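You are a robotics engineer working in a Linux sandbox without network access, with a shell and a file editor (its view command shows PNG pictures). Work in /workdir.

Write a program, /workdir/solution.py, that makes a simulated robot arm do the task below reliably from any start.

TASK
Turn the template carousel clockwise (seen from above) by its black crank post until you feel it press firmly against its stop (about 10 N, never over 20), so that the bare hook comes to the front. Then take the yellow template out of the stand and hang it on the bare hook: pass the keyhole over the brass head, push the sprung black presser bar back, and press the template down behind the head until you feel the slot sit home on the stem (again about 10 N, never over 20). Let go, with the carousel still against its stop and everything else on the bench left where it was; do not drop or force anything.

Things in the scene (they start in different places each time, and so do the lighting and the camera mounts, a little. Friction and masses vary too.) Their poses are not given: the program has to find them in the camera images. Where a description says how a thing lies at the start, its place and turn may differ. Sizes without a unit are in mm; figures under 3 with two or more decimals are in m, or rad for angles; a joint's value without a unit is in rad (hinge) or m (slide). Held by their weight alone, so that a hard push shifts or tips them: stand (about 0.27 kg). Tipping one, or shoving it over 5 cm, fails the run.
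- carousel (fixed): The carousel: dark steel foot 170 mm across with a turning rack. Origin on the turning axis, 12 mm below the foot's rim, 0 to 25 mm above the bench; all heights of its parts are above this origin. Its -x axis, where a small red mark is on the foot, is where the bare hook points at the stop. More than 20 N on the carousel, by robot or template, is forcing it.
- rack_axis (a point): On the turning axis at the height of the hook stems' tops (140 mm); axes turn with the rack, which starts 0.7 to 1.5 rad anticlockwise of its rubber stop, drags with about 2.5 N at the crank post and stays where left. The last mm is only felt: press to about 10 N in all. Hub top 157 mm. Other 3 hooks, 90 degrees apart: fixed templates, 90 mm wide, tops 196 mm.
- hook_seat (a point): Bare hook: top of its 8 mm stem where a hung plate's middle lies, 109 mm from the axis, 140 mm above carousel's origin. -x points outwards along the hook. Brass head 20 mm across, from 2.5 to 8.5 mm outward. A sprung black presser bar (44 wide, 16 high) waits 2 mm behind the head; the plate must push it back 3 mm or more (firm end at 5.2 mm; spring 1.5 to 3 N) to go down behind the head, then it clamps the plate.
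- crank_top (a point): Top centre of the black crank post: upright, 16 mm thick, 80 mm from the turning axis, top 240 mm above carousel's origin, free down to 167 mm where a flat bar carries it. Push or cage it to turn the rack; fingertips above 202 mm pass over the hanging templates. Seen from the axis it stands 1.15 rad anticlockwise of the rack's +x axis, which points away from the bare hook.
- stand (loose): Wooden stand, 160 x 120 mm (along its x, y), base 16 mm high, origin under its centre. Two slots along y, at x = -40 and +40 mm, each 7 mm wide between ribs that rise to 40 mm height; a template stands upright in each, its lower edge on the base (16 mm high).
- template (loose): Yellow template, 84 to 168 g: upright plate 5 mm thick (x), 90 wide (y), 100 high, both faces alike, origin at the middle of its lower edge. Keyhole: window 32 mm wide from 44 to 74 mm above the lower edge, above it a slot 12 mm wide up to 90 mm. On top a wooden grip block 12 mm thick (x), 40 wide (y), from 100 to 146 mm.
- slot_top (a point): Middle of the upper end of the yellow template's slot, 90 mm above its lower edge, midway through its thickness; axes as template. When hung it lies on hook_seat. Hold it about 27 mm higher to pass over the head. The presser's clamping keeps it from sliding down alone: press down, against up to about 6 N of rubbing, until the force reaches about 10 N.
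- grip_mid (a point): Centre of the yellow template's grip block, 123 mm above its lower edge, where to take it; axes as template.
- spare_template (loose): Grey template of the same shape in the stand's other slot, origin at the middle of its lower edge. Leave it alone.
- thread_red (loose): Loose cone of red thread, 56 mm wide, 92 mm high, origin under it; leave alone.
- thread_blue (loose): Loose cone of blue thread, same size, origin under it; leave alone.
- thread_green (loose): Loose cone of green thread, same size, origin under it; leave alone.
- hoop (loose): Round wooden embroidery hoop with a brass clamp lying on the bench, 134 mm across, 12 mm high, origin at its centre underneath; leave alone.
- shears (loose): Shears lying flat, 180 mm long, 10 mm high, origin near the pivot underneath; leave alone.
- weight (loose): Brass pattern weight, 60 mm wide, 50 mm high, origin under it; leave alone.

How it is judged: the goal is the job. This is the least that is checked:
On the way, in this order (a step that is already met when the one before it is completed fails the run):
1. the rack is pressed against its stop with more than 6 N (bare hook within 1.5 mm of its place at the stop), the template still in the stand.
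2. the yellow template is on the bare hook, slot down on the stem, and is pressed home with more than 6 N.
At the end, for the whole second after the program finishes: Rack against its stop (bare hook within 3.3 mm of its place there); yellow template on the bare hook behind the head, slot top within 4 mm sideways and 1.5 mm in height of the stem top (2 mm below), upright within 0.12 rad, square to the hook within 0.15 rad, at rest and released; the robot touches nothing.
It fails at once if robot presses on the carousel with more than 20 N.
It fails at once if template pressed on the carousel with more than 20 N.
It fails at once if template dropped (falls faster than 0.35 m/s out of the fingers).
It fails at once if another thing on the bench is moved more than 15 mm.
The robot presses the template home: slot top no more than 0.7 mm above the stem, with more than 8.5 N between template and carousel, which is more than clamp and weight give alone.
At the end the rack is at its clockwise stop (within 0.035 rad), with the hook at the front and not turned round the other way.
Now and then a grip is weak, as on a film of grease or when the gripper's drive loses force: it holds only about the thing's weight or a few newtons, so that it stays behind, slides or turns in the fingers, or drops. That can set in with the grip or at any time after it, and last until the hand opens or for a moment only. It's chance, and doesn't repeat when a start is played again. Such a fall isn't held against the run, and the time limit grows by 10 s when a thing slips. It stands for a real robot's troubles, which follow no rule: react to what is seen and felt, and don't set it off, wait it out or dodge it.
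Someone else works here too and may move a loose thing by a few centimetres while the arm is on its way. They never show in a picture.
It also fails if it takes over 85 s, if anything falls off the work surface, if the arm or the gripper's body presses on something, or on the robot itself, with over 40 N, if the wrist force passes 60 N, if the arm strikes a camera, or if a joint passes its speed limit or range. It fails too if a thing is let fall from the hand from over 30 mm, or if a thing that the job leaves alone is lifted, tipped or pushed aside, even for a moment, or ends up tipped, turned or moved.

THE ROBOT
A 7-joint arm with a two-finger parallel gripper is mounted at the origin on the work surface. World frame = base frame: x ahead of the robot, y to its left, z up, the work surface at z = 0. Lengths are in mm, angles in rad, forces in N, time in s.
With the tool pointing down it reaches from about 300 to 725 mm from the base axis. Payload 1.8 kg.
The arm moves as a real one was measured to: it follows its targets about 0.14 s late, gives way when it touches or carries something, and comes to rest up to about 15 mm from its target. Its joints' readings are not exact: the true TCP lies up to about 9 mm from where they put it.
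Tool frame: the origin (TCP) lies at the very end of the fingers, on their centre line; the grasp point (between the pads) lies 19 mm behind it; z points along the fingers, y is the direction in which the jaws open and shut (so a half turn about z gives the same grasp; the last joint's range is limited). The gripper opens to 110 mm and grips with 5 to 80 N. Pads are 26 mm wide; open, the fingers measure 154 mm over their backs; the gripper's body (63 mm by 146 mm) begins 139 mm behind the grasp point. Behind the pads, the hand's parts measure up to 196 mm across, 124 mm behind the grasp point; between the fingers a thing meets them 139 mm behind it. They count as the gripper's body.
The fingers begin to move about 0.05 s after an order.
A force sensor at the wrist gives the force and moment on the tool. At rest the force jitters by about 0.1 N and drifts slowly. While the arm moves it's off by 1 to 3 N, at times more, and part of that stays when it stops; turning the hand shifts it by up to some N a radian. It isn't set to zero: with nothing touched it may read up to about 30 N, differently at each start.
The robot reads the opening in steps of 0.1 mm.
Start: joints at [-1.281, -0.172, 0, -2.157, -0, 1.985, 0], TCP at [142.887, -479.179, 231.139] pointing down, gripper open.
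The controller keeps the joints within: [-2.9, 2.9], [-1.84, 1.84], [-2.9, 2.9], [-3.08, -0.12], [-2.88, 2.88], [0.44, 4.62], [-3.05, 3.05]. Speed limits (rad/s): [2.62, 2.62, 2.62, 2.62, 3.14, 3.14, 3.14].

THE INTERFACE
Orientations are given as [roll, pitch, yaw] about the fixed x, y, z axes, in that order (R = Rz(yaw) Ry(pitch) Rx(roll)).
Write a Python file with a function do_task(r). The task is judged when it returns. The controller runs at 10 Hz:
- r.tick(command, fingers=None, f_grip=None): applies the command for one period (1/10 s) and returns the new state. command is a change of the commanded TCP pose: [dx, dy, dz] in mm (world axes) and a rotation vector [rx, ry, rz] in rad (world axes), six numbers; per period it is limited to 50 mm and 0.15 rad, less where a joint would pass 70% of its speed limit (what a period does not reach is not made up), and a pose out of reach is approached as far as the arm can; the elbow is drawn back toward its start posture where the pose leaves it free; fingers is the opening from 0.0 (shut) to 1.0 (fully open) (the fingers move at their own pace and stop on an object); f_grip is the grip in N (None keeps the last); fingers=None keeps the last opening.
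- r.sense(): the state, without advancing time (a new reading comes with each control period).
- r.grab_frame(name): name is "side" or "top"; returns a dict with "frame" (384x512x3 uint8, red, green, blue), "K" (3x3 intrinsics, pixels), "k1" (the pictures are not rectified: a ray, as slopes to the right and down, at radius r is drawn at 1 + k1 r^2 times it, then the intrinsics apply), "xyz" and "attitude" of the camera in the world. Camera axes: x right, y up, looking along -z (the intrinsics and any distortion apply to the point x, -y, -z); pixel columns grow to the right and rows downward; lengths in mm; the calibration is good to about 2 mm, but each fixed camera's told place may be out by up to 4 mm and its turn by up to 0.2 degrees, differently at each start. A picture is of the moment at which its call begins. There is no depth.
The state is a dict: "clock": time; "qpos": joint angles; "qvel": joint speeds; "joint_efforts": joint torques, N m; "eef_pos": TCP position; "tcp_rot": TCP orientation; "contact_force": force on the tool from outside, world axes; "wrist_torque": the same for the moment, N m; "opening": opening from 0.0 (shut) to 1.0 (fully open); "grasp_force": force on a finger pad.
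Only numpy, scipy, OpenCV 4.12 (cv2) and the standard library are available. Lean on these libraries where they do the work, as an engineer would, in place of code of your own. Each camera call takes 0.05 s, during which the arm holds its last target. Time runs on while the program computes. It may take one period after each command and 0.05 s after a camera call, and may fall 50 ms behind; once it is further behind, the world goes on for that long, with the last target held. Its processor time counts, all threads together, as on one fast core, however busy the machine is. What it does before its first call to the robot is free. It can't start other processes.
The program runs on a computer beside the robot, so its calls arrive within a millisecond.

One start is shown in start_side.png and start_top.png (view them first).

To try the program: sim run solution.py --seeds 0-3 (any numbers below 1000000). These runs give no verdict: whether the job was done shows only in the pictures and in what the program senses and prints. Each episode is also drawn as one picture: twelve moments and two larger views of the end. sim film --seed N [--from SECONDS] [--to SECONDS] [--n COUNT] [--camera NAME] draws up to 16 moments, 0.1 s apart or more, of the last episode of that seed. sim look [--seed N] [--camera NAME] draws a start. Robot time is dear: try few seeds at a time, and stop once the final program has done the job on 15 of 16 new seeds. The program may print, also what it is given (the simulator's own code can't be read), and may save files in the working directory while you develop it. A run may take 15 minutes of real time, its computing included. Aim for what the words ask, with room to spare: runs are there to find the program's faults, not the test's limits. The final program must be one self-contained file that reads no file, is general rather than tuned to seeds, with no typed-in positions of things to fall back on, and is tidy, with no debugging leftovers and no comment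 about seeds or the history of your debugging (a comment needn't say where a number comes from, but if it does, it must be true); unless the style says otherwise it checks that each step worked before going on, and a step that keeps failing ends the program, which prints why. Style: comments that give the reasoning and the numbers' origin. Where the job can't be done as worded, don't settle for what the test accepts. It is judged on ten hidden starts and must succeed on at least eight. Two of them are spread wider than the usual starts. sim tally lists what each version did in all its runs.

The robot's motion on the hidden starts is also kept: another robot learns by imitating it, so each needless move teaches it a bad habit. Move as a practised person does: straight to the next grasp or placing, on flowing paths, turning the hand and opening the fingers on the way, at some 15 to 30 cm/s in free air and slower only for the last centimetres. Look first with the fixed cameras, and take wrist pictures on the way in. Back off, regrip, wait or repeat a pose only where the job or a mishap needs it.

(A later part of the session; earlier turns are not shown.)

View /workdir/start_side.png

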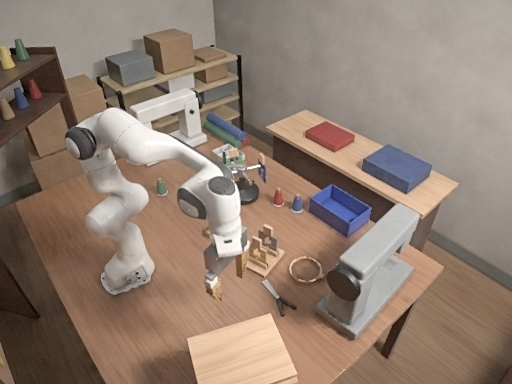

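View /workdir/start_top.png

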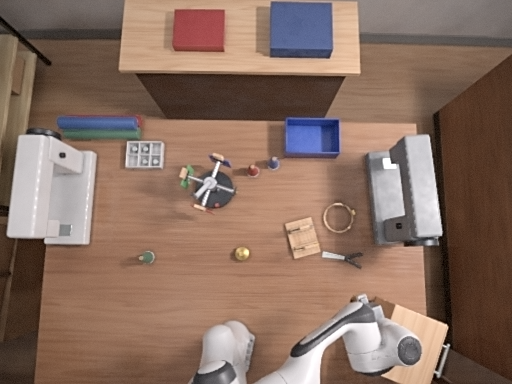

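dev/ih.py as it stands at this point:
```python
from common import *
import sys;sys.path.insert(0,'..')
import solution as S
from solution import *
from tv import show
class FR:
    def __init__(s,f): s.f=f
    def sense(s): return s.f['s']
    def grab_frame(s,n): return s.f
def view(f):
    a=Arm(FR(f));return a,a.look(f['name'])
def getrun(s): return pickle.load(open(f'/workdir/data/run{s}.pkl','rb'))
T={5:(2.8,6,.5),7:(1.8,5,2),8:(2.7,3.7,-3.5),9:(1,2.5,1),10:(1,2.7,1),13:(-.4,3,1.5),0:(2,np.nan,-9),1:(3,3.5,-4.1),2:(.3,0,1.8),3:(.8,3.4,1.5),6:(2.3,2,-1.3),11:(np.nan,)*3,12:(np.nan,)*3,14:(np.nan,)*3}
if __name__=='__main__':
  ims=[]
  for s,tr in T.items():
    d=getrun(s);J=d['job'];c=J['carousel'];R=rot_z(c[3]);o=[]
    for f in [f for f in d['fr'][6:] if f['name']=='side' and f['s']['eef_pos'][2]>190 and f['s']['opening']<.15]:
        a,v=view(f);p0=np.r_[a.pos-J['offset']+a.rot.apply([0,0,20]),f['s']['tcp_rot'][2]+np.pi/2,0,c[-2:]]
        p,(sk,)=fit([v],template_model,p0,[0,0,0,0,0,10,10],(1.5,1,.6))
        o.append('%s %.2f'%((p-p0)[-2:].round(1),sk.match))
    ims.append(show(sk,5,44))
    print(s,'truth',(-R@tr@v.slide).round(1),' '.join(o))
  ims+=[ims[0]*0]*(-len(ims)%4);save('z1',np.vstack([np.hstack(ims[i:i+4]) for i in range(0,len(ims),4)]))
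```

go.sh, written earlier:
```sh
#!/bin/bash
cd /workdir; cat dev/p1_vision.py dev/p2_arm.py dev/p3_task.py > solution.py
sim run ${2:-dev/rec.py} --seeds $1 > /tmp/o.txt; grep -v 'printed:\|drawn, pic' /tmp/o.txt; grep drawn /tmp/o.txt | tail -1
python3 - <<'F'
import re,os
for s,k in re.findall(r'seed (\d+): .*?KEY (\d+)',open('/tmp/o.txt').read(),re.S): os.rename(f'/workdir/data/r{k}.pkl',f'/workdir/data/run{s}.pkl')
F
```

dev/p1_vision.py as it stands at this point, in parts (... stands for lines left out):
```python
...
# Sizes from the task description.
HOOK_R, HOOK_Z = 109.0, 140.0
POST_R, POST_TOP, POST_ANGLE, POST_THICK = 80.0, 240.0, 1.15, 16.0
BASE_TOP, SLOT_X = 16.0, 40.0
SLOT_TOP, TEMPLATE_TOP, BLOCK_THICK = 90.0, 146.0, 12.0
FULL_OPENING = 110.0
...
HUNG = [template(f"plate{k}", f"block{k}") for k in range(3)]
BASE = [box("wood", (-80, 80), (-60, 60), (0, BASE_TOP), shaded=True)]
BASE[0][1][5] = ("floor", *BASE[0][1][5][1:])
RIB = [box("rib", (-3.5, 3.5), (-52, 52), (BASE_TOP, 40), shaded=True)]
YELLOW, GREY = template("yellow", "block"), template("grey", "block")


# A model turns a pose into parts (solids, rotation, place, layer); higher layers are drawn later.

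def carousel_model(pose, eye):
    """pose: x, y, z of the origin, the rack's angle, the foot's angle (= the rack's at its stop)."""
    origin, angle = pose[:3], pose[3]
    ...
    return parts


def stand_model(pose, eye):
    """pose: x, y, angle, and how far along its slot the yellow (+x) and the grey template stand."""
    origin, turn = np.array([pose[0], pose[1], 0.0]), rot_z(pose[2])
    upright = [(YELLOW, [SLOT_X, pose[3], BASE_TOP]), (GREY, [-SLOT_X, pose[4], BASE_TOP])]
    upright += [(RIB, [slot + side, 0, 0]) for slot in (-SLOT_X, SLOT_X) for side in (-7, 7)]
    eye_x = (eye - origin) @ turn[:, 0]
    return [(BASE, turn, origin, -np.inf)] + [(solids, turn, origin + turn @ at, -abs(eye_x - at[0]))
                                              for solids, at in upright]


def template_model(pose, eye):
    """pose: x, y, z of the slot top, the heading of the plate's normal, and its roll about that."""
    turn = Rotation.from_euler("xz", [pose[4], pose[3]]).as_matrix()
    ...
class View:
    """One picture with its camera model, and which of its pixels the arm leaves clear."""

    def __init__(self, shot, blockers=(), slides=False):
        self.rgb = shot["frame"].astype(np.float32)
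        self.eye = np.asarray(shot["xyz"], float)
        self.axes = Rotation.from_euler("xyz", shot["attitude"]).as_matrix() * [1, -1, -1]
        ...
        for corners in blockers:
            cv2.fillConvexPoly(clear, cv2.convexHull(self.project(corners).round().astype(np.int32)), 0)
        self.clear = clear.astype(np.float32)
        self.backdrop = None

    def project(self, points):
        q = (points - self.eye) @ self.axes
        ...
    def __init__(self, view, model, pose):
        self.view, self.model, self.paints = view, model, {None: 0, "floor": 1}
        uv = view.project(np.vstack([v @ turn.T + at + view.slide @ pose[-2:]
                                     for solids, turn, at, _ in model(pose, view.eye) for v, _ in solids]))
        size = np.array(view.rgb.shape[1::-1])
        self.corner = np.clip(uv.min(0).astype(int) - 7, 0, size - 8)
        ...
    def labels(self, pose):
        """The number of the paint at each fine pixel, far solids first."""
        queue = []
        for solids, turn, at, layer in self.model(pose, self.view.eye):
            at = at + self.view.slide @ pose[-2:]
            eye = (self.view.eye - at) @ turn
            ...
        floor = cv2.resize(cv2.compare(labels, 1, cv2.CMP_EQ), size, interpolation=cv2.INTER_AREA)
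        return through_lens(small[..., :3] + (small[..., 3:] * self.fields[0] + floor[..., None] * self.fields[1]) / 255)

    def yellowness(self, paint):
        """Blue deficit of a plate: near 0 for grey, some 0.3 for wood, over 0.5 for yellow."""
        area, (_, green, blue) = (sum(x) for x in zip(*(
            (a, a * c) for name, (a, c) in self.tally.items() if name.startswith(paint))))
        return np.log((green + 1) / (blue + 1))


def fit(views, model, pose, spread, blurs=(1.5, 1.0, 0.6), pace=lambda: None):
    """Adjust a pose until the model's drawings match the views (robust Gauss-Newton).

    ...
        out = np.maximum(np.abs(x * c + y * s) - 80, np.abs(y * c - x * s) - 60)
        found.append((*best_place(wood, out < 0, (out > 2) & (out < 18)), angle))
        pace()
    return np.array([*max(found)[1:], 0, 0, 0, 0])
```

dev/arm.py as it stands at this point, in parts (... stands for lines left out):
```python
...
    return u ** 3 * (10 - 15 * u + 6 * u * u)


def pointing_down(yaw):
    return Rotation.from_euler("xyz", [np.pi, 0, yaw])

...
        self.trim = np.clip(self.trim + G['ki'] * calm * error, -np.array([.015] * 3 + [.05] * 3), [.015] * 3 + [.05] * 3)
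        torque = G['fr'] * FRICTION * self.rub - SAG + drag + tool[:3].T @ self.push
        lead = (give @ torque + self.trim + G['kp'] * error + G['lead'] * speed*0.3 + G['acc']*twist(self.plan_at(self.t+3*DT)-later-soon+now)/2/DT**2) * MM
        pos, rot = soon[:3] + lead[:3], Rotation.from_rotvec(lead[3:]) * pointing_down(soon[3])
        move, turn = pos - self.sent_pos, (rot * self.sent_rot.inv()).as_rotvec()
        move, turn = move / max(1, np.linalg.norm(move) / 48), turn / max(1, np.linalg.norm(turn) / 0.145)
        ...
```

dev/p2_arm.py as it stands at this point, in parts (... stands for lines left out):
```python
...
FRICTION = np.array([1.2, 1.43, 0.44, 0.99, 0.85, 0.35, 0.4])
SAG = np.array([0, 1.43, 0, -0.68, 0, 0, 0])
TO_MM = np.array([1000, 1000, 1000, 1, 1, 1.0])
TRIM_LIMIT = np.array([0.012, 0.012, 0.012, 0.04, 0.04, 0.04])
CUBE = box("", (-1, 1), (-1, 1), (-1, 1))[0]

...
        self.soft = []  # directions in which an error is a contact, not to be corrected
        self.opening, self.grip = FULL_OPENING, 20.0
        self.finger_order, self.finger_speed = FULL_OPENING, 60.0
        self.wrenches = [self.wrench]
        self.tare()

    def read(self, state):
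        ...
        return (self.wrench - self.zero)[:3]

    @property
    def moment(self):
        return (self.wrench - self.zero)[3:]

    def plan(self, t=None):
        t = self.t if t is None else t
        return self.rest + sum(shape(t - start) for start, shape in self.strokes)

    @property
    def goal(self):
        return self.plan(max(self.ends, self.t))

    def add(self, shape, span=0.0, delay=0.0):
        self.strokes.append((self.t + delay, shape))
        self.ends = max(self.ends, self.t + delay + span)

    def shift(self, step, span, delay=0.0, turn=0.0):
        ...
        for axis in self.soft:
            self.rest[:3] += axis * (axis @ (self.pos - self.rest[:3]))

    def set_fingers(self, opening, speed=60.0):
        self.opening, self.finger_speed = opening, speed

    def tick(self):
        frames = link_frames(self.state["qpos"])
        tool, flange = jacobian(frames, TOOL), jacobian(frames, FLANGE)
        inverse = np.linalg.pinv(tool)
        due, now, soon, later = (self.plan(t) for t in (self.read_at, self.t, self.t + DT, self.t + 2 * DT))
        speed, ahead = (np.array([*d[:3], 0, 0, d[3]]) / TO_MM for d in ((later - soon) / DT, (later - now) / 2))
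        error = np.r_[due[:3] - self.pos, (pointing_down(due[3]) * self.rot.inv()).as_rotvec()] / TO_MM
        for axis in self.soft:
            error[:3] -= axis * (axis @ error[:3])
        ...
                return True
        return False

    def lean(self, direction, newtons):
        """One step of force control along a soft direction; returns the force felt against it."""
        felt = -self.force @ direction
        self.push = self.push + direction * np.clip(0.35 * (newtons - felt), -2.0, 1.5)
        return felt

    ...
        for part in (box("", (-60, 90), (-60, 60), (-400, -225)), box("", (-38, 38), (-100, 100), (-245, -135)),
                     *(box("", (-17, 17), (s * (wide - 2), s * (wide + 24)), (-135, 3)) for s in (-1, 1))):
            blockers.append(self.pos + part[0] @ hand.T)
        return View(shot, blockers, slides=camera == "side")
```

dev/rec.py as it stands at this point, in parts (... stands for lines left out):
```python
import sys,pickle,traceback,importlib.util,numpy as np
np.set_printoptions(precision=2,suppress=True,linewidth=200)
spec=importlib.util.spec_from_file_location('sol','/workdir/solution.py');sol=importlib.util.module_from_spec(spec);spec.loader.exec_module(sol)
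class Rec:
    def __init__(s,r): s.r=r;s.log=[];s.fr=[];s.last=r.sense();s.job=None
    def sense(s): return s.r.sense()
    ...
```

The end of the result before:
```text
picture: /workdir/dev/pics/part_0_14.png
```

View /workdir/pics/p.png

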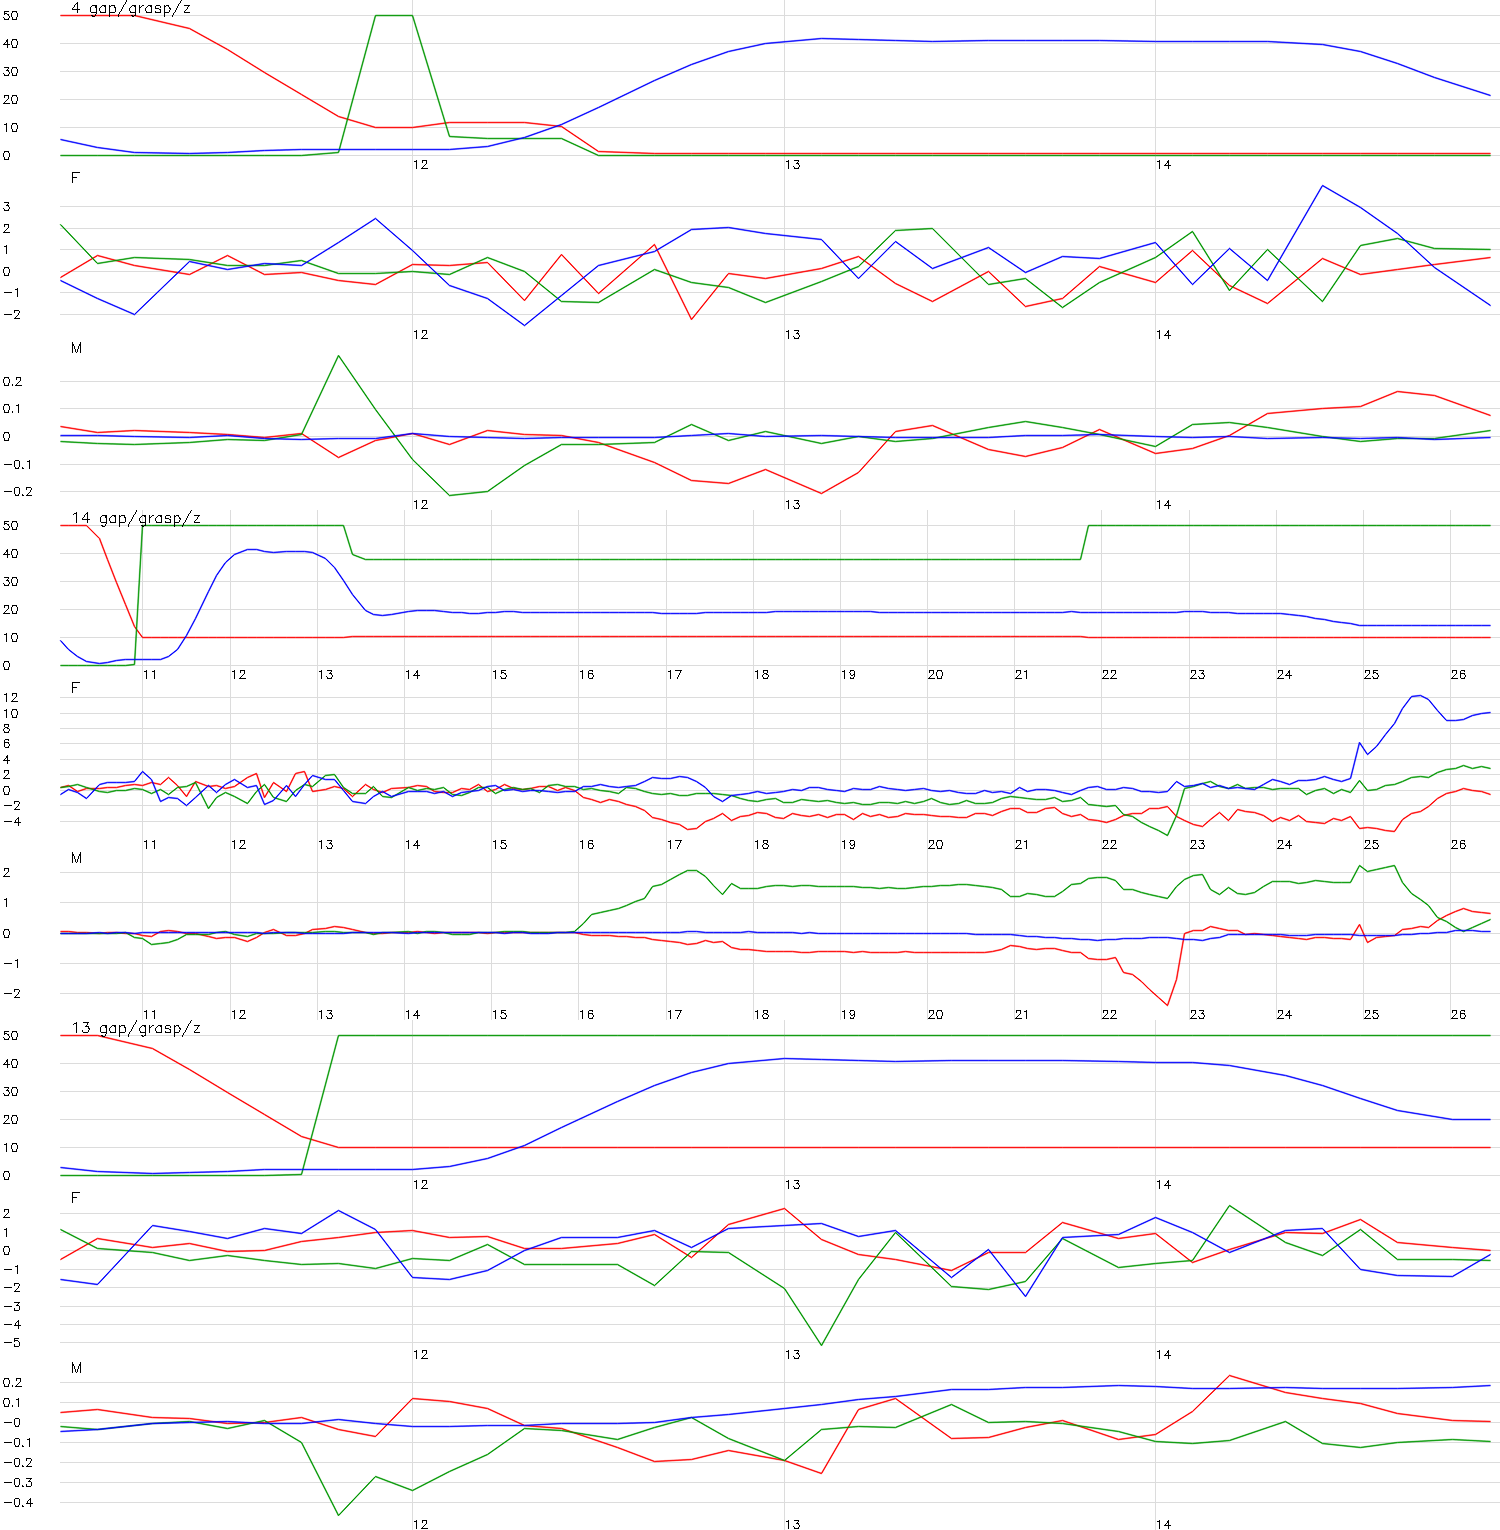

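```bash
cd /workdir/dev; cat > th.py <<'E'
from ih import *
import time
def height(v,p0,rises):
    best=None;o=[]
    for r in rises:
        p=p0.copy();p[2]+=r
        p,(sk,)=fit([v],template_model,p,[0,0,15,0,0,2,2],(1.5,.8))
        o.append((round(float(sk.match),2),round(p[2]-p0[2],1),round(float(sk.yellowness('yellow')),2)))
    return sorted(o)[::-1]
for s in (0,1,2,3,5,6,7,8,9,10,11,12,13,14,4):
    d=getrun(s);J=d['job'];c=J['carousel']
    f=[f for f in d['fr'][6:] if f['name']=='side' and f['s']['opening']<.15][-1];a,v=view(f)
    p0=np.r_[a.pos-J['offset']-[1.5,4,20],f['s']['tcp_rot'][2]+np.pi/2,0,c[-2:]]
    t=time.process_time();print(s,'hand',[tuple(map(float,x)) for x in height(v,p0,(-24,-12,0,12,24))],time.process_time()-t)
    if d['fr'][-1]['name']=='side' and d['fr'][-1]['s']['opening']>.2:
        a,v=view(d['fr'][-1]);p0=np.r_[c[:3]-109*unit(c[3])+140*UP,c[3],0,c[-2:]]
        print(s,'  HOOK',[tuple(map(float,x)) for x in height(v,p0,(-24,-12,0,12,24))])
E
OMP_NUM_THREADS=1 python3 th.py
```

```text
0 hand [(0.61, -14.4, 0.33), (0.59, -8.6, 0.34), (0.58, 9.3, 0.35), (0.58, 0.9, 0.35), (0.54, 15.5, 0.36)] 0.040212203999999974
1 hand [(0.94, 2.5, 0.39), (0.94, 1.1, 0.39), (0.94, 0.5, 0.39), (0.91, 5.5, 0.41), (0.49, -13.9, 0.4)] 0.04443022000000002
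1   HOOK [(0.88, -2.1, 0.39), (0.88, -2.4, 0.39), (0.87, -0.8, 0.39), (0.71, 6.0, 0.4), (0.37, -16.6, 0.4)]
2 hand [(0.5, -3.7, 0.36), (0.48, -1.4, 0.36), (0.45, -3.6, 0.36), (0.43, 38.2, 0.36), (0.37, 11.5, 0.36)] 0.03961099499999998
2   HOOK [(0.77, -3.4, 0.35), (0.77, -4.8, 0.35), (0.73, 0.6, 0.35), (0.68, -10.3, 0.35), (0.58, 12.7, 0.33)]
3 hand [(0.78, -0.9, 0.36), (0.78, -1.5, 0.36), (0.76, 0.2, 0.36), (0.69, -7.9, 0.35), (0.68, 6.4, 0.36)] 0.07603987000000001
3   HOOK [(0.79, -2.3, 0.35), (0.78, -2.2, 0.35), (0.69, 0.6, 0.36), (0.53, 12.4, 0.36), (0.3, -21.9, 0.37)]
5 hand [(0.9, 1.5, 0.34), (0.9, -1.3, 0.34), (0.89, 2.4, 0.34), (0.81, -2.1, 0.33), (0.78, 6.8, 0.35)] 0.06266021899999996
6 hand [(0.71, -0.8, 0.45), (0.7, 0.8, 0.45), (0.63, -3.1, 0.45), (0.47, 2.7, 0.44), (0.32, 16.1, 0.45)] 0.06658520300000004
6   HOOK [(0.67, -4.5, 0.42), (0.67, -5.5, 0.43), (0.66, -1.9, 0.42), (0.54, -14.4, 0.42), (0.48, 2.1, 0.41)]
7 hand [(0.69, -3.9, 0.35), (0.68, -3.3, 0.35), (0.65, -7.8, 0.35), (0.52, 4.6, 0.35), (0.46, 19.4, 0.35)] 0.06771428700000004
8 hand [(0.75, 0.1, 0.34), (0.74, -3.0, 0.34), (0.61, -9.6, 0.33), (0.56, 4.2, 0.34), (0.39, 22.9, 0.33)] 0.06633003100000012
9 hand [(0.82, 2.8, 0.34), (0.82, 0.5, 0.34), (0.79, 2.4, 0.35), (0.73, 6.4, 0.35), (0.5, -22.5, 0.34)] 0.07307806699999997
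10 hand [(0.85, 1.0, 0.37), (0.84, -1.6, 0.37), (0.77, 1.5, 0.37), (0.75, -7.6, 0.36), (0.67, 11.3, 0.37)] 0.06711283899999998
11 hand [(0.54, -5.8, 0.32), (0.53, 4.0, 0.32), (0.53, -9.2, 0.32), (0.51, 1.1, 0.32), (0.49, 23.5, 0.32)] 0.06195983499999991
12 hand [(0.88, 0.4, 0.39), (0.88, -0.2, 0.39), (0.87, 5.1, 0.39), (0.85, 4.3, 0.4), (0.84, -3.6, 0.39)] 0.06617506299999998
13 hand [(0.78, 0.1, 0.34), (0.76, -3.3, 0.33), (0.74, 5.0, 0.34), (0.74, -5.6, 0.33), (0.71, 8.6, 0.34)] 0.06278383799999987
14 hand [(0.92, 1.8, 0.39), (0.91, 2.0, 0.39), (0.9, 3.1, 0.39), (0.85, 6.7, 0.4), (0.37, -21.9, 0.4)] 0.06813754000000016
4 hand [(0.47, -23.4, 0.23), (0.4, -9.1, 0.22), (0.37, 2.3, 0.22), (0.36, -3.8, 0.22), (0.29, 27.3, 0.22)] 0.06446800199999991
```

```bash
cd /workdir/dev; python3 - <<'E'
t=open('p1_vision.py').read()
t=t.replace("carousel_model(pose, eye)","carousel_model(pose, view)").replace("stand_model(pose, eye)","stand_model(pose, view)").replace("(eye - origin) @ turn[:, 0]","(view.eye - origin) @ turn[:, 0]")
t=t.replace("model(pose, view.eye)","model(pose, view)").replace("self.model(pose, self.view.eye)","self.model(pose, self.view)")
t=t.replace('''"""pose: x, y, angle, and how far along its slot the yellow (+x) and the grey template stand."""''','''"""pose: x, y, angle, how far along its slot the yellow (+x) and the grey template stand,
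    and how far the yellow one is raised."""''').replace("(YELLOW, [SLOT_X, pose[3], BASE_TOP])","(YELLOW, [SLOT_X, pose[3], BASE_TOP + pose[5]])").replace("[*max(found)[1:], 0, 0, 0, 0]","[*max(found)[1:], 0, 0, 0, 0, 0]")
a=t.index('def template_model');b=t.index('# ------',a)
t=t[:a]+'''def template_model(pose, view):
    """pose: x, y, z of the slot top, and the heading of the plate's normal."""
    return [(YELLOW, rot_z(pose[3]), pose[:3] - SLOT_TOP * UP, 0)]


'''+t[b:]
t=t.replace("        self.backdrop = None\n","")
t=t.replace('''def __init__(self, shot, blockers=(), slides=False):
''','''def __init__(self, shot, hand, blockers, slides):
        self.hand = hand  # x, y, z, yaw of the TCP when it was taken
''')
a=t.index('    def yellowness');b=t.index('def fit(')
t=t[:a]+'''    def yellowness(self, paint):
        """How yellow a plate looks: low for grey, and lower still for the reddish bench."""
        shares = [share for name, share in self.tally.items() if name.startswith(paint)]
        red, green, blue = np.log(sum(area * colour for area, colour in shares) + 1)
        return (green - blue) - (red - green)


'''+t[b:]
t=t.replace("BASE_TOP, SLOT_X = 16.0, 40.0","BASE_TOP, RIB_TOP, SLOT_X = 16.0, 40.0, 40.0").replace("(BASE_TOP, 40), shaded","(BASE_TOP, RIB_TOP), shaded")
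t+='''def stand_slip(before, view, pose):
    """How far the stand has been moved on the bench since an earlier sketch of the same camera."""
    reach = 16  # pixels, some 7 cm
    pattern = detail(before.seen, 1.0) * before.near[..., None]
    rows, cols = before.crop
    crop = np.s_[rows.start:rows.stop + 2 * reach, cols.start:cols.stop + 2 * reach]
    rgb = np.pad(view.rgb, ((reach, reach), (reach, reach), (0, 0)), "edge")[crop]
    now = detail(rgb, 1.0) * np.pad(view.clear, reach)[crop][..., None]
    pixels = np.subtract(cv2.minMaxLoc(cv2.matchTemplate(now, pattern, cv2.TM_CCORR))[3], reach)
    middle = np.array([pose[0], pose[1], 60.0])
    per_mm = view.project(middle + np.eye(3)[:2]) - view.project(middle)
    return np.linalg.solve(per_mm.T, pixels)


'''
open('p1_vision.py','w').write(t)

t=open('p2_arm.py').read()
a=t.index('def pointing_down');b=t.index('class Arm')
t=t[:a]+'''def attitude(plan):
    """Fingers down at the planned yaw, leaning outwards only where the elbow would lock.

    Shoulder to wrist is 719 mm with the arm straight; each rad of lean saves about 370 mm.
    """
    x, y, z, yaw = plan
    stretch = np.hypot(np.hypot(x, y) - LINKS[6][0], z + TOOL - LINKS[0][1])
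    lean = 6 * np.logaddexp(0, (stretch - 678) / 6) / 370
    axis = unit(np.arctan2(y, x) - np.pi / 2)
    return Rotation.from_rotvec(lean * axis) * Rotation.from_euler("xyz", [np.pi, 0, yaw])


def twist(start, end):
    """The motion (m, rad) from one point of the plan to another."""
    return np.r_[end[:3] - start[:3], (attitude(end) * attitude(start).inv()).as_rotvec()] / TO_MM


'''+t[b:]
t=t.replace('''        speed, ahead = (np.array([*d[:3], 0, 0, d[3]]) / TO_MM for d in ((later - soon) / DT, (later - now) / 2))''','''        speed, ahead = twist(soon, later) / DT, twist(now, later) / 2''')
t=t.replace("pointing_down(due[3])","attitude(due)").replace("pointing_down(soon[3])","attitude(soon)")
t=t.replace("TRIM_LIMIT = np.array([0.012, 0.012, 0.012, 0.04, 0.04, 0.04])","TRIM_LIMIT = np.array([0.03, 0.03, 0.03, 0.2, 0.2, 0.2])")
a=t.index('    @property\n    def moment');b=t.index('    def plan(')
t=t[:a]+'''    @property
    def moment(self):
        return (self.wrench - self.zero)[3:]

    def felt(self, direction):
        """The force opposing a push in this direction.

        Sideways it is taken from the moment, which is far less noisy in motion than the force.
        """
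        if abs(direction[2]) > 0.5:
            return -self.force @ direction
        return -np.cross(UP, self.moment) @ direction / (self.lever / 1000)

'''+t[b:]
t=t.replace("        self.wrenches = [self.wrench]\n","        self.lever = TOOL  # height of the moment's reference point above the contact\n        self.wrenches = [self.wrench]\n")
t=t.replace("felt = -self.force @ direction\n        self.push","felt = self.felt(direction)\n        self.push")
t=t.replace('''    def set_fingers(self, opening, speed=60.0):
        self.opening, self.finger_speed = opening, speed
''','''    def brake(self, span=0.4):
        """Drop the plan and slow down evenly."""
        speed = (self.plan(self.t + 0.01) - self.plan()) / 0.01
        self.halt()
        self.add(lambda t: speed * (min(t, span) - run_up(min(t, span), span)), span)

    def relax(self):
        self.halt()
        self.push, self.soft = np.zeros(3), []

    def set_fingers(self, opening, speed=70.0):
        self.opening, self.finger_speed = opening, speed
        if opening > self.gap > self.finger_order:  # letting go starts from where the pads are
            self.finger_order = self.gap
''')
t=t.replace("        return View(shot, blockers, slides","        return View(shot, np.append(self.pos, self.state[\"tcp_rot\"][2]), blockers, slides")
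t=t.replace('''    def lean(self''','''    def wait(self, seconds):
        for _ in range(round(seconds / DT)):
            self.tick()

    def lean(self''')
open('p2_arm.py','w').write(t)
E
cat > p3_task.py <<'E'
# ---------------------------------------------------------------------------------------------
# The job

CRANK_TIP = 214.0  # fingertip height on the post: 26 mm of overlap, 12 mm above the limit of 202
GRIP_TIP = 110.0  # fingertip height on the template: on the block, and clear of the hook's head
HOVER = 62.0  # above the grasp, where the fingertips are 26 mm over the block
CARRY_Z = 284.0  # the lower edge then passes 12 mm over the grey template, the tallest loose thing
ENTRY = 27.0  # above home, where the window is centred on the head
STANDOFF = 42.0  # in front of home; the head stands out 11 mm
GRIP, DRAG, FIRM = 50.0, 2.5, 10.0  # N: on the block; of the rack; "about 10 N"
# Mean errors between sight and touch in trial hangs: the true TCP lies a little nearer the base
# than it reads; what then remained (inwards, across, up); and the side camera's slide for the
# held template compared with that for the carousel.
SHORTFALL = 3.0
HOLD_BIAS = np.array([-1.3, 2.0, -2.6])
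HELD_SLIDE = np.array([1.1, 0.2])


class Slipped(Exception):
    """The grip on the template has gone weak or is lost."""


class Job:
    """Places are "seen" (top camera's frame) unless they have been through for_arm()."""

    def __init__(self, robot):
        self.arm = Arm(robot)
        self.carousel = self.stand = None  # poses, as their models take them
        self.stand_sketch = None  # the stand in the side picture, to notice if it is moved
        self.offset = np.zeros(3)  # the arm's reading minus the seen place, found at the crank
        self.hold = None  # TCP relative to the slot top, in the template's axes
        self.doubt = 0.0  # how far the template may have slid in the fingers

    def for_arm(self, point):
        return point + self.offset + SHORTFALL * unit(np.arctan2(point[1], point[0]))

    def press(self, direction, newtons, meanwhile=lambda: None):
        """Build up a force against something firm; True once it has stood for 0.3 s."""
        arm, steady = self.arm, 0
        for _ in range(30):
            steady = steady + 1 if abs(arm.lean(direction, newtons + 0.2) - newtons) < 0.7 else 0
            if steady == 3:
                return True
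            if meanwhile():
                break
            arm.tick()
        return False

    # ---- Turning the rack

    def post(self, angle=None):
        return self.carousel[:3] + POST_R * unit((self.carousel[3] if angle is None else angle) + POST_ANGLE)

    def crank_yaw(self):
        """The jaws lie along the post's path, so a pad pushes it squarely without needing a grip."""
        return self.carousel[3] + POST_ANGLE - np.pi

    def go_to_crank(self):
        """Set off on the top picture; the side one, clear only near the end, adds the height."""
        arm, top = self.arm, self.arm.look("top")
        self.carousel = spot_carousel(top)
        self.carousel[3] = wrap(self.carousel[3] - 1.1) + 1.1
        clear_z = POST_TOP + 25 + 22  # over the post of the highest carousel
        span = travel_time(self.post()[:2] - arm.pos[:2])
        arm.shift((clear_z - arm.pos[2]) * UP, 0.6 * span)
        arm.head_for(np.append(self.post()[:2], clear_z), self.crank_yaw(), span)
        arm.set_fingers(52)
        self.carousel, (sketch,) = fit([top], carousel_model, self.carousel, [20, 20, 0, .2, 0, 0, 0], pace=arm.pace)
        if sketch.match < 0.55:  # a good fit explains 0.8 or more
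            raise Failed("the carousel was not found in the top picture")
        self.carousel[4] = spot_stop(top, self.carousel)
        arm.head_for(np.append(self.post()[:2], clear_z), self.crank_yaw(), 1.0)
        arm.run(but=0.8)
        side = arm.look("side")
        self.carousel, _ = fit([side], carousel_model, self.carousel, [0, 0, 0, 0, 0, 15, 15], (2.5, 1.5), arm.pace)
        self.carousel, _ = fit([top, side], carousel_model, self.carousel, [30, 30, 50, 0, 0, 30, 30], (1.0,), arm.pace)
        return [top, side]

    def straddle_post(self):
        arm = self.arm
        for opening in (52, 85):
            arm.set_fingers(opening)
            arm.head_for(self.post() + CRANK_TIP * UP, self.crank_yaw(), 1.1)
            arm.tare(8)
            if not arm.run(but=0.1, until=lambda: arm.force[2] > 7):
                return
            arm.halt()
            arm.set_fingers(85)
            arm.shift(25 * UP, 0.7)
            arm.run()
        raise Failed("the fingers keep landing on the crank post")

    def turn_to_stop(self):
        """Swing the caged post round, slow into the stop and press; True if the stop was felt."""
        arm, (start, stop) = self.arm, self.carousel[3:5]
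        sweep = max(start - stop - 0.13, 0.0)  # at a creep for the last 10 mm, the error of sight
        span, rate = 0.9 + 0.8 * sweep, 22 / POST_R
        quick = max(sweep - rate * run_up(span), 0.0)

        def arc(t):
            turned = quick * ease(t, span) + rate * run_up(t)
            return np.append(self.post(start - turned) - self.post(start), -turned)

        arm.tare(3)
        arm.set_fingers(POST_THICK + 9, 50)
        arm.add(arc, span)
        began, drags = arm.t, []
        while True:
            along = unit(arm.plan()[3] + np.pi / 2)
            arm.soft, arm.push = [along, np.cross(UP, along), UP], along * DRAG * ease(arm.t - began, 0.6)
            arm.tick()
            felt = -arm.force @ along
            # Turning the hand shifts the sensor, so the stop is a rise over the recent drag.
            if felt > FIRM + 1 or arm.t > arm.ends - 0.5 and felt > np.median(drags[-10:]) + 3:
                break
            if arm.t > arm.ends + 1.6:
                return False
            drags.append(felt)
        drag = np.clip(np.median(drags[-10:] or [DRAG]), DRAG - 2, DRAG + 2)
        arm.halt()
        arm.push = along * (felt - drag + DRAG)
        # The moment's zero is set afresh so that it, too, reads the stated drag before the stop.
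        arm.zero = np.median(arm.wrenches[-10:-2], 0)
        arm.zero[3:] -= np.cross(-arm.lever / 1000 * UP, -along * DRAG)
        return self.press(along, FIRM + 0.4)

    def leave_crank(self):
        """Let go and rise; returns where the post stood by the arm's own reading.

        The pushing pad fixes it along the jaws. Across them it follows from the moment about the
        tool axis, which falls with the force in proportion to the post's distance from that axis.
        """
        arm, pressed = self.arm, len(self.arm.wrenches) - 3
        across, jaws, tool = arm.rot.as_matrix().T
        middle = arm.pos + jaws * (arm.gap - POST_THICK) / 2
        arm.push = arm.push * 0.3
        arm.set_fingers(46)
        arm.tick()
        arm.relax()
        arm.shift((POST_TOP - CRANK_TIP + 24) * UP, 0.8)
        arm.wait(0.3)
        wrenches = np.array(arm.wrenches[pressed:])
        return middle + across * np.polyfit(wrenches[:, :3] @ jaws, wrenches[:, 3:] @ tool, 1)[0] * 1000

    def turn_rack(self):
        """Ends with the hand on its way to the stand, and every pose refined."""
        arm = self.arm
        first_views = self.go_to_crank()
        start = self.carousel.copy()
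        for _ in range(3):
            self.straddle_post()
            pressed = self.turn_to_stop()
            views = [arm.look("top"), arm.look("side")]
            felt_post = self.leave_crank()
            # The hand's turn says roughly where the rack is; the pictures must bear that out.
            self.carousel[3] = self.carousel[4] if pressed else arm.goal[3] + np.pi - POST_ANGLE
            self.carousel, sketches = fit(views, carousel_model, self.carousel, [0, 0, 0, .3, 0, 0, 0], (2.0, 1.0), arm.pace)
            print('stop', arm.t, pressed, self.carousel, [s.match for s in sketches])
            if pressed and sketches[0].match > 0.55 and abs(self.carousel[3] - self.carousel[4]) < 0.15:
                break
            self.refind_rack(views, start[3])
        else:
            raise Failed("the rack could not be pressed against its stop")
        self.set_off_for_stand(views)
        start, _ = fit(first_views, carousel_model, start, [30, 30, 50, .2, 0, 30, 30], (0.8, 0.6), arm.pace)
        start[3] = self.carousel[3]
        self.carousel, _ = fit(views, carousel_model, start, [.5, .5, 1.5, .2, 0, .7, .7], (0.6,), arm.pace)
        self.offset = (felt_post - self.for_arm(self.post())) * [1, 1, 0]
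        print('car', arm.t, self.carousel, 'offset', self.offset)

    def refind_rack(self, views, start):
        """After a failed turn: find the rack's angle anew and move over the post."""
        arm, found = self.arm, []
        for angle in np.arange(self.carousel[4], start + 0.2, 0.2):
            self.carousel[3] = angle
            pose, sketches = fit(views, carousel_model, self.carousel, [0, 0, 0, .2, 0, 0, 0], (2.0, 1.0), arm.pace)
            found.append((sum(s.match for s in sketches), pose[3]))
        self.carousel[3] = max(found)[1]
        arm.head_for(np.append(self.post()[:2], arm.goal[2]), self.crank_yaw(), 1.5)
        arm.run(but=0.2)

    # ---- Taking the template

    def slot_top(self):
        x, y, angle, along, _, rise = self.stand[:6]
        return np.array([x, y, BASE_TOP + SLOT_TOP + rise]) + rot_z(angle) @ [SLOT_X, along, 0]

    def head_for_grasp(self, above, span, delay=0.0):
        """Of the two equal grasps this is the one with the hand turned as the hook will need it."""
        point = self.for_arm(self.slot_top()) + (GRIP_TIP - SLOT_TOP + above) * UP
        yaw = self.carousel[3] + wrap(self.stand[2] - self.carousel[3], np.pi) - np.pi / 2
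        self.arm.head_for(point, yaw, span, delay)

    def set_off_for_stand(self, views):
        """Head for the middle of the stand, and veer to the yellow template once it is known."""
        arm = self.arm
        self.stand = spot_stand(views[0], arm.pace)
        self.stand[-2:] = self.carousel[-2:]
        way = np.append(self.stand[:2] - arm.goal[:2], 0)
        span = travel_time(way)
        turn = self.carousel[3] + wrap(self.stand[2] - self.carousel[3], np.pi) - np.pi / 2 - arm.goal[3]
        arm.shift(way, span, turn=turn)
        self.stand, sketches = fit(views, stand_model, self.stand, [20, 20, .2, 0, 0, 0, 4, 4], (1.5, 1.0), arm.pace)
        if min(s.match for s in sketches) < 0.3:  # a good fit explains 0.6 or more
            raise Failed("the stand was not found")
        if sum(s.yellowness("yellow") - s.yellowness("grey") for s in sketches) < 0:
            self.stand[2] += np.pi
        print('yel', [s.yellowness("yellow") - s.yellowness("grey") for s in sketches])
        self.head_for_grasp(arm.goal[2] - BASE_TOP - GRIP_TIP, max(arm.ends - arm.t, 1.0))
        # Stay high until the hand is 220 mm from the post, which is beyond the rack.
        self.head_for_grasp(HOVER, 1.1, max(arm.ends - arm.t - 0.9, 220 / CRUISE - 0.1))
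        self.stand, sketches = fit(views, stand_model, self.stand, [9, 9, .1, 3, 3, 0, 9, 9], (0.8, 0.6), arm.pace)
        self.stand_sketch = sketches[1]
        print('stand', arm.t, self.stand, [s.match for s in sketches])

    def stand_moved(self):
        """Check the stand in the side picture, and follow it if someone has moved it."""
        arm, side = self.arm, self.arm.look("side")
        slip = stand_slip(self.stand_sketch, side, self.stand)
        if not slip.any():
            return False
        pose = self.stand + np.append(slip, np.zeros(6))
        pose, (sketch,) = fit([side], stand_model, pose, [15, 15, .3, 0, 0, 0, 0, 0], (2.0, 1.2, 0.8, 0.6), arm.pace)
        print('MOVED', arm.t, slip, pose - self.stand, sketch.match)
        if sketch.match < 0.4 or np.hypot(*(pose - self.stand)[:2]) < 3:
            return False
        self.stand, self.stand_sketch = pose, sketch
        return True

    def find_template_again(self):
        """After a mishap it may stand further along its slot, or on top of a rib."""
        side, found = self.arm.look("side"), []
        for rise in (0.0, RIB_TOP - BASE_TOP):
            pose = self.stand.copy()
            pose[5] = rise
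            found.append(fit([side], stand_model, pose, [2, 2, .03, 6, 1, 0, 0, 0], pace=self.arm.pace))
        self.stand, (sketch,) = max(found, key=lambda f: f[1][0].match)
        print('again', self.stand, [f[1][0].match for f in found], sketch.yellowness("yellow"), self.stand_sketch.yellowness("yellow"))
        if sketch.yellowness("yellow") < self.stand_sketch.yellowness("yellow") - 0.12:
            raise Failed("the template slipped from the fingers and is not in the stand")

    def reach_block(self):
        """Come down round the grip block, watching the stand until the fingers are there."""
        arm = self.arm
        arm.set_fingers(46)
        for _ in range(4):
            self.head_for_grasp(HOVER, 0.7)
            arm.run(but=0.5)
            if self.stand_moved():
                self.head_for_grasp(HOVER, 0.7)
                arm.run(but=0.3)
            self.head_for_grasp(0, 1.1)
            arm.tare(8)

            def blocked():
                return arm.force[2] > 6

            if not (arm.run(but=0.7, until=blocked) or self.stand_moved() or arm.run(but=0.2, until=blocked)
                    or self.stand_moved()):
                return
            arm.brake(0.2)
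            arm.shift((BASE_TOP + GRIP_TIP + HOVER - arm.goal[2]) * UP, 0.8)
            arm.run(but=0.2)
            self.stand_moved()
        raise Failed("the fingers could not get round the grip block")

    def close_on_block(self):
        arm = self.arm
        arm.grip = GRIP
        arm.set_fingers(0, 80)
        for _ in range(12):
            arm.tick()
            if arm.state["grasp_force"] > 0.95 * GRIP and arm.t >= arm.ends:
                break
        return abs(arm.gap - BLOCK_THICK) < 4 and not self.weak()  # the pads give by 2 mm

    def weak(self):
        return self.arm.state["grasp_force"] < 0.9 * GRIP

    def lost(self):
        return self.arm.gap < BLOCK_THICK / 2

    def take(self):
        arm = self.arm
        if not self.close_on_block():
            raise Slipped
        reach = (arm.pos - self.for_arm(self.slot_top())) @ rot_z(arm.goal[3] + np.pi / 2)
        self.hold, self.doubt = reach * [0, 1, 1] + HOLD_BIAS, 0.0  # the jaws centre its thickness
        print('take', arm.t, reach, arm.force, arm.moment)

    def put_back(self, grasp):
        """A weak grip is only cured by opening, so stand the template where it was taken."""
        arm = self.arm
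        arm.brake()
        arm.push, arm.soft = np.zeros(3), []
        way = (grasp - arm.goal)[:3] * [1, 1, 0]
        if np.linalg.norm(way) > 3 and not self.lost():
            self.carry_over(way, grasp[3], grasp[2] + 50, arm.goal[2] < CARRY_Z - 40)
            arm.run(until=self.lost)
        if self.lost():  # closed fingers would land on the block, if it is still there
            arm.brake()
            arm.set_fingers(46)
            arm.shift(max(grasp[2] + HOVER - arm.goal[2], 0) * UP, 0.6)
            self.head_for_grasp(HOVER, travel_time(grasp[:3] - arm.goal[:3]), 0.2)
            arm.run(but=0.3)
            self.find_template_again()
            return self.reach_block()
        arm.tare()
        arm.head_for(grasp[:3], grasp[3], 0.4 + abs(arm.goal[2] - grasp[2]) / 35)
        arm.run(until=lambda: arm.force[2] > 4)
        arm.halt()
        arm.set_fingers(26)  # narrow, so that the template cannot fall over
        arm.wait(0.4)
        self.find_template_again()
        self.head_for_grasp(0, 0.7)
        arm.run(but=0.2)

    # ---- Hanging it

    def hook(self):
        return self.carousel[:3] - HOOK_R * unit(self.carousel[3]) + HOOK_Z * UP

    def home(self):
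        """The TCP's place when the held template is hung."""
        return self.for_arm(self.hook()) + rot_z(self.carousel[3]) @ self.hold

    def carry_over(self, way, yaw, end_z, straight_up):
        """An arch: up, across above the grey template, and down, keeping wide of the rack."""
        arm, inward = self.arm, unit(self.carousel[3])
        delay, span = 0.6 if straight_up else 0.0, travel_time(way)
        arm.shift((CARRY_Z - arm.goal[2]) * UP, 1.3)
        # Any move away from the rack comes first, and any towards it last.
        depth, short = way @ inward, max(0.6 * span, 1.0)
        arm.shift(depth * inward, short, delay + (span - short if depth > 0 else 0))
        turn = yaw - arm.goal[3]
        arm.shift(way - depth * inward, span, delay)
        arm.shift(0 * UP, max(0.8 * span, 2.2 * abs(turn)), delay, turn)
        arm.shift((end_z - CARRY_Z) * UP, 1.1, delay + span - 0.7)

    def watch_grip(self):
        """With enough pad force left to push the presser, the hook is the better place to regrip."""
        arm = self.arm
        if self.weak():
            self.doubt = 8.0
            still_in_slot = arm.pos[2] < GRIP_TIP + RIB_TOP + 10
            if self.lost() or still_in_slot or arm.state["grasp_force"] < 15:
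                raise Slipped
        return False

    def carry(self):
        arm, inward = self.arm, unit(self.carousel[3])
        front = self.home() + ENTRY * UP - STANDOFF * inward
        self.carry_over((front - arm.goal[:3]) * [1, 1, 0], self.carousel[3] - np.pi / 2, front[2], True)
        arm.run(but=0.8, until=self.watch_grip)

    def sight_template(self):
        """Refine the hold from three side pictures, taken on the way in next to the hook."""
        arm, views = self.arm, []
        for _ in range(3):
            arm.wait(0.2)
            self.watch_grip()
            views.append(arm.look("side"))

        def held_model(pose, view):
            heading = view.hand[3] + np.pi / 2
            tcp = 2 * view.hand[:3] - self.for_arm(view.hand[:3])
            return template_model(np.append(tcp - rot_z(heading) @ pose[:3], heading), view)

        pose = np.r_[self.hold, self.carousel[-2:] + HELD_SLIDE]
        blurs = (3.0, 2.0, 1.2, 0.6) if self.doubt else (1.2, 0.6)
        pose, sketches = fit(views, held_model, pose, [1.2, 1.6, 1.8 + self.doubt, 1, 1], blurs, arm.pace)
        print('sight', arm.t, pose[:3] - self.hold, [s.match for s in sketches])
        self.hold = pose[:3]

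    def pass_over_head(self):
        """Push the window over the head and the presser back to its firm end; False if blocked.

        The head stops the plate 13 mm sooner than the presser's end, which tells the two apart.
        """
        arm, inward, home = self.arm, unit(self.carousel[3]), self.home()
        speed, span = 18.0, max(arm.ends - arm.t, 0.9)
        arm.head_for(home + ENTRY * UP - (15 + speed * run_up(span)) * inward, arm.goal[3], span)
        arm.creep(speed * inward)
        arm.run(until=self.watch_grip)
        arm.tare(3)
        arm.soft = [inward]
        while arm.felt(inward) < 4.3 and (arm.pos - home) @ inward < 14:  # the spring gives 3 N at most
            arm.tick()
            self.watch_grip()
        arm.halt()
        arm.push = arm.felt(inward) * inward
        print('depth', arm.t, (arm.pos - home) @ inward, arm.felt(inward), arm.force, arm.moment)
        return -3.5 < (arm.pos - home) @ inward < 14

    def back_off(self):
        arm, inward = self.arm, unit(self.carousel[3])
        arm.relax()
        arm.shift(inward * (inward @ (self.home() - arm.goal[:3]) - 30), 0.8)
        arm.run(but=0.2)

    def slide_down(self):
        """Go down behind the head, giving way sideways so that the slot finds the stem.

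        Returns True on meeting something firm near home. The window's shoulders would stop it
        16 mm higher; then it is worked sideways until it drops.
        """
        arm, home_z = self.arm, self.home()[2]
        inward, across = rot_z(self.carousel[3]).T[:2]
        arm.soft = [inward, UP]
        for _ in range(3):
            arm.push = arm.push * [1, 1, 0] - UP
            arm.creep(-20 * UP)
            while arm.force[2] < 6.5:
                if arm.pos[2] < home_z - 8:  # so the fingers are sliding down the block
                    arm.halt()
                    return False
                # Once the head covers the slot, just balancing the spring rubs least.
                arm.lean(inward, 4.0 if arm.pos[2] > home_z + 12 else 2.5)
                side = arm.felt(across)
                arm.rest[:3] -= across * np.clip(0.8 * (side - np.clip(side, -0.5, 0.5)), -1, 1)
                arm.tick()
            arm.halt()
            arm.push = arm.push * [1, 1, 0] - 6.5 * UP
            print('stall', arm.t, (arm.pos - self.home()) @ rot_z(self.carousel[3]), arm.felt(across))
            if arm.pos[2] < home_z + 8:
                return True
            if not self.work_loose(inward, across):
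                break
        return False

    def work_loose(self, inward, across):
        arm, stuck_z = self.arm, self.arm.pos[2]

        def dropped():
            arm.lean(-UP, 6.0)
            arm.lean(inward, 3.8)
            return arm.pos[2] < stuck_z - 2.5

        side = -1 if arm.felt(across) > 0.4 else 1  # failing a hint, towards the rack's stop
        for step in (4.5, -9.0, 12.0):
            arm.shift(side * step * across, abs(step) / 6)
            freed = arm.run(until=dropped)
            arm.halt()
            if freed:
                return True
        return False

    def press_home(self):
        """Press to 10 N; then, separately so that the forces do not add up, nudge the rack back
        against its stop in case centring the slot has drawn it off."""
        arm, seated_z = self.arm, self.arm.pos[2]
        inward, across = rot_z(self.carousel[3]).T[:2]

        def sliding():
            arm.lean(inward, 2.5)
            return arm.pos[2] < seated_z - 4

        if not self.press(-UP, FIRM, sliding):
            return False
        print('home', arm.t, (arm.pos - self.home()) @ rot_z(self.carousel[3]), arm.force, arm.felt(across))
        arm.halt()
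        arm.push = arm.push * [1, 1, 0] - 2.5 * UP
        arm.soft, start = [inward, across, UP], arm.pos
        for _ in range(10):
            if self.weak() or arm.lean(across, 4.0) > 2.8 or (arm.pos - start) @ across > 7:
                break
            arm.tick()
        print('nudge', arm.t, (arm.pos - start) @ across, arm.felt(across))
        return True

    def let_go(self):
        """Open, rise clear, and return how far above its seat the template is seen to hang."""
        arm = self.arm
        arm.halt()
        arm.push = np.zeros(3)
        arm.tick()
        arm.set_fingers(36, 90)
        arm.tick()
        arm.relax()
        arm.shift(62 * UP, 1.0, 0.1)
        arm.run(but=0.3)
        side = arm.look("side")
        poses = [np.r_[self.hook() + rise * UP, self.carousel[3], self.carousel[-2:]] for rise in (0, 10, 20)]
        found = [fit([side], template_model, pose, [0, 0, 10, 0, 2, 2], (1.5, 0.8), arm.pace) for pose in poses]
        pose, (sketch,) = max(found, key=lambda f: f[1][0].match)
        print('hung', arm.t, pose[2] - self.hook()[2], sketch.match, sketch.yellowness("yellow"))
        if sketch.match < 0.35:  # a good fit explains 0.6 or more
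            raise Failed("the template is not to be seen on the hook")
        return pose[2] - self.hook()[2]

    def regrip_on_hook(self, rise, at):
        arm = self.arm
        self.hold[2] = GRIP_TIP - SLOT_TOP
        arm.head_for(np.append(at[:2], self.home()[2] + max(rise, 0)), arm.goal[3], 1.1)
        arm.run()
        arm.tare(3)
        arm.zero[2] -= 1.2  # the weight of an average template, which the hook is carrying
        self.close_on_block()
        if self.lost():
            raise Failed("the template could not be gripped again on the hook")

    def enter(self):
        """Get the head through the window, trying half a window's play to each side if need be."""
        arm, across = self.arm, unit(self.carousel[3] + np.pi / 2)
        self.sight_template()
        tries = [(0, 5), (0, -5), (5, 0), (-5, 0), (0, 12), (0, 20)]
        sighted = self.hold
        for attempt in range(len(tries) + 2):
            if self.pass_over_head():
                return
            # The moment about the vertical tells on which side of the window the head struck.
            struck = 1000 * arm.moment[2] / max(arm.felt(np.cross(across, UP)), 1.0)
            if attempt == 0 and abs(struck) > 6:
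                tries.insert(0, (5 * np.sign(struck), 0))
            self.back_off()
            if not tries:
                break
            self.hold = sighted + [0, *tries.pop(0)]
        raise Failed("the keyhole could not be passed over the head")

    def hang(self):
        arm = self.arm
        self.reach_block()
        for _ in range(4):
            grasp = arm.goal
            try:
                self.take()
                self.carry()
                arm.lever = TOOL + GRIP_TIP - 60  # the hook touches near the window's middle
                self.enter()
                break
            except Slipped:
                print("The grip failed; taking the template afresh.")
                if np.linalg.norm(arm.pos - self.hook()) < 70:
                    self.back_off()
                self.put_back(grasp)
        else:
            raise Failed("the template could not be held")
        arm.lever = TOOL + GRIP_TIP - 80
        for _ in range(3):
            pressed = self.slide_down() and self.press_home()
            at = arm.pos
            rise = self.let_go()
            if pressed and rise < 7:
                return arm.run()
            print("The template is not home yet; gripping it again on the hook.")
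            self.regrip_on_hook(rise, at)
        self.let_go()
        raise Failed("the template could not be pressed home")


def do_task(r):
    job = Job(r)
    try:
        job.turn_rack()
        job.hang()
    except Failed as why:
        print("Stopped:", why)
        job.arm.brake()
        job.arm.push = np.zeros(3)
        job.arm.run()
E
sed -i "s/np.set_printoptions(precision=2,suppress=True,linewidth=200)/np.set_printoptions(precision=2,suppress=True,linewidth=200,legacy='1.25')/" rec.py
python3 - <<'E'
t=open('/workdir/dev/rec.py').read()
t=t.replace("    key=","    try: R.job.home_=R.job.home()\n    except Exception: pass\n    key=")
t=t.replace("class Rec:","import builtins\ndef pr(*a): builtins.print(*[np.round(x,2) if isinstance(x,(float,np.floating,list)) else x for x in a])\nsol.print=pr\nclass Rec:")
open('/workdir/dev/rec.py','w').write(t)
E
sed -i "s/J\['home'\]/J['home_']/g" ins.py; cd ..; dev/go.sh 0,11,12,15
```

```text
seed 0: ran (21.65 s)
  peaks (forces smoothed over 0.04 s; joint_speed as a share of its limit): {'wrist_N': 11.17, 'joint_speed': 0.34}
    stop 7.8 True [660.29 -10.06  10.28  -0.3   -0.31  -2.95   9.6 ] [0.91 0.66]
    yel [0.13 0.22]
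    stand 8.3 [ 511.39 -172.17   -0.06    1.18    0.65    0.     -3.68    5.58] [0.69 0.81]
    car 8.7 [661.02  -9.78   6.98  -0.3   -0.31  -3.63   7.81] offset [-4.4   0.13  0.  ]
    take 11.05 [ 0.66  0.26 21.76] [ 3.16  0.71 -2.38] [-0.21 -1.    0.02]
    sight 13.6 [ 0.15 -0.62 -1.01] [0.64 0.61 0.61]
    depth 16.2 6.49 4.67 [-4.82  0.94  0.95] [0.58 1.76 0.07]
    stall 18.2 [ 4.68 -0.18 -2.73] 0.5
    home 18.6 [ 4.47 -0.19 -2.94] [-2.89 -0.18 10.46] 0.55
    nudge 19.0 2.8 3.44
    hung 20.15 -1.09 0.76 0.14
    KEY 391667 clock 20.4 t 20.4
seed 11: ran (23.95 s)
  peaks (forces smoothed over 0.04 s; joint_speed as a share of its limit): {'wrist_N': 11.66, 'joint_speed': 0.35}
    stop 8.1 True [593.28 124.13  15.18  -0.29  -0.28   1.33  -4.09] [0.88 0.82]
    yel [0.12 0.28]
    stand 8.6 [ 415.43 -414.51    0.49   -1.6     0.56    0.      2.62   -2.59] [0.76 0.68]
    car 9.0 [592.94 123.76  16.46  -0.29  -0.28   1.77  -4.28] offset [3.3  0.83 0.  ]
    take 12.45 [ 1.14  0.15 22.68] [ 0.52  0.54 -0.06] [ 0.16 -0.42 -0.01]
    sight 16.3 [-0.45 -0.02 -0.16] [0.53 0.43 0.48]
    depth 18.8 6.5 4.33 [-4.25  1.52  1.34] [0.44 1.67 0.07]
    stall 20.3 [5.31 0.1  0.7 ] 0.48
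    home 20.8 [ 5.09 -0.01  0.41] [-2.02  1.3  10.14] 0.02
    nudge 21.3 4.61 2.84
    hung 22.45 0.61 0.79 0.15
    KEY 383648 clock 22.6 t 22.7
seed 12: ran (23.15 s)
  peaks (forces smoothed over 0.04 s; joint_speed as a share of its limit): {'wrist_N': 11.52, 'joint_speed': 0.39}
    stop 8.0 True [605.09 191.67   9.59  -0.18  -0.22  -8.38   4.17] [0.9 0.7]
    yel [0.12 0.28]
    stand 8.5 [ 407.39 -189.28    0.65    0.22   -3.91    0.     -5.53    2.28] [0.7  0.62]
    car 8.8 [605.94 192.69   6.64  -0.19  -0.22  -9.18   2.27] offset [-1.14 -1.67  0.  ]
    take 11.95 [ 0.62 -0.68 22.12] [ 0.25  1.   -1.08] [ 0.18 -0.38  0.02]
    sight 15.1 [0.36 1.24 1.96] [0.79 0.79 0.8 ]
    depth 17.5 4.63 4.44 [-5.15  0.14  1.3 ] [ 0.26  1.75 -0.02]
    stall 19.1 [ 3.93  2.02 -1.03] 0.43
    home 19.9 [ 3.62  1.89 -1.29] [-2.56  1.28 10.03] -0.84
    nudge 20.5 4.86 3.44
    hung 21.65 -0.6 0.74 0.22
    KEY 396238 clock 21.9 t 21.9
seed 15: ran (24.05 s)
  peaks (forces smoothed over 0.04 s; joint_speed as a share of its limit): {'wrist_N': 11.66, 'joint_speed': 0.41}
    stop 8.5 True [696.18 135.5   18.02  -0.24  -0.25   0.19   1.31] [0.9  0.74]
    yel [0.14 0.28]
    stand 9.0 [ 521.   -340.02    0.08    1.59    0.23    0.     -0.14    4.77] [0.67 0.8 ]
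    car 9.3 [695.07 134.57  23.77  -0.24  -0.25   0.38   3.29] offset [ 1.34 -3.04  0.  ]
    take 12.75 [ 1.05  0.32 23.08] [ 1.34 -0.5  -2.25] [-0.07 -0.88  0.06]
    sight 16.4 [-0.11 -0.16 -0.24] [0.76 0.79 0.77]
    depth 18.9 5.23 4.52 [-4.73  0.72  1.64] [ 0.34  1.77 -0.05]
    stall 20.7 [ 4.03 -0.11  1.05] 0.89
    home 21.0 [ 3.86 -0.13  0.85] [-2.37 -0.92 10.25] 0.9
    nudge 21.4 3.94 3.54
    hung 22.55 -0.86 0.69 0.18
    KEY 381917 clock 22.8 t 22.8
4 run
seed 15 drawn, picture: /workdir/pics/film_48_15.png
```

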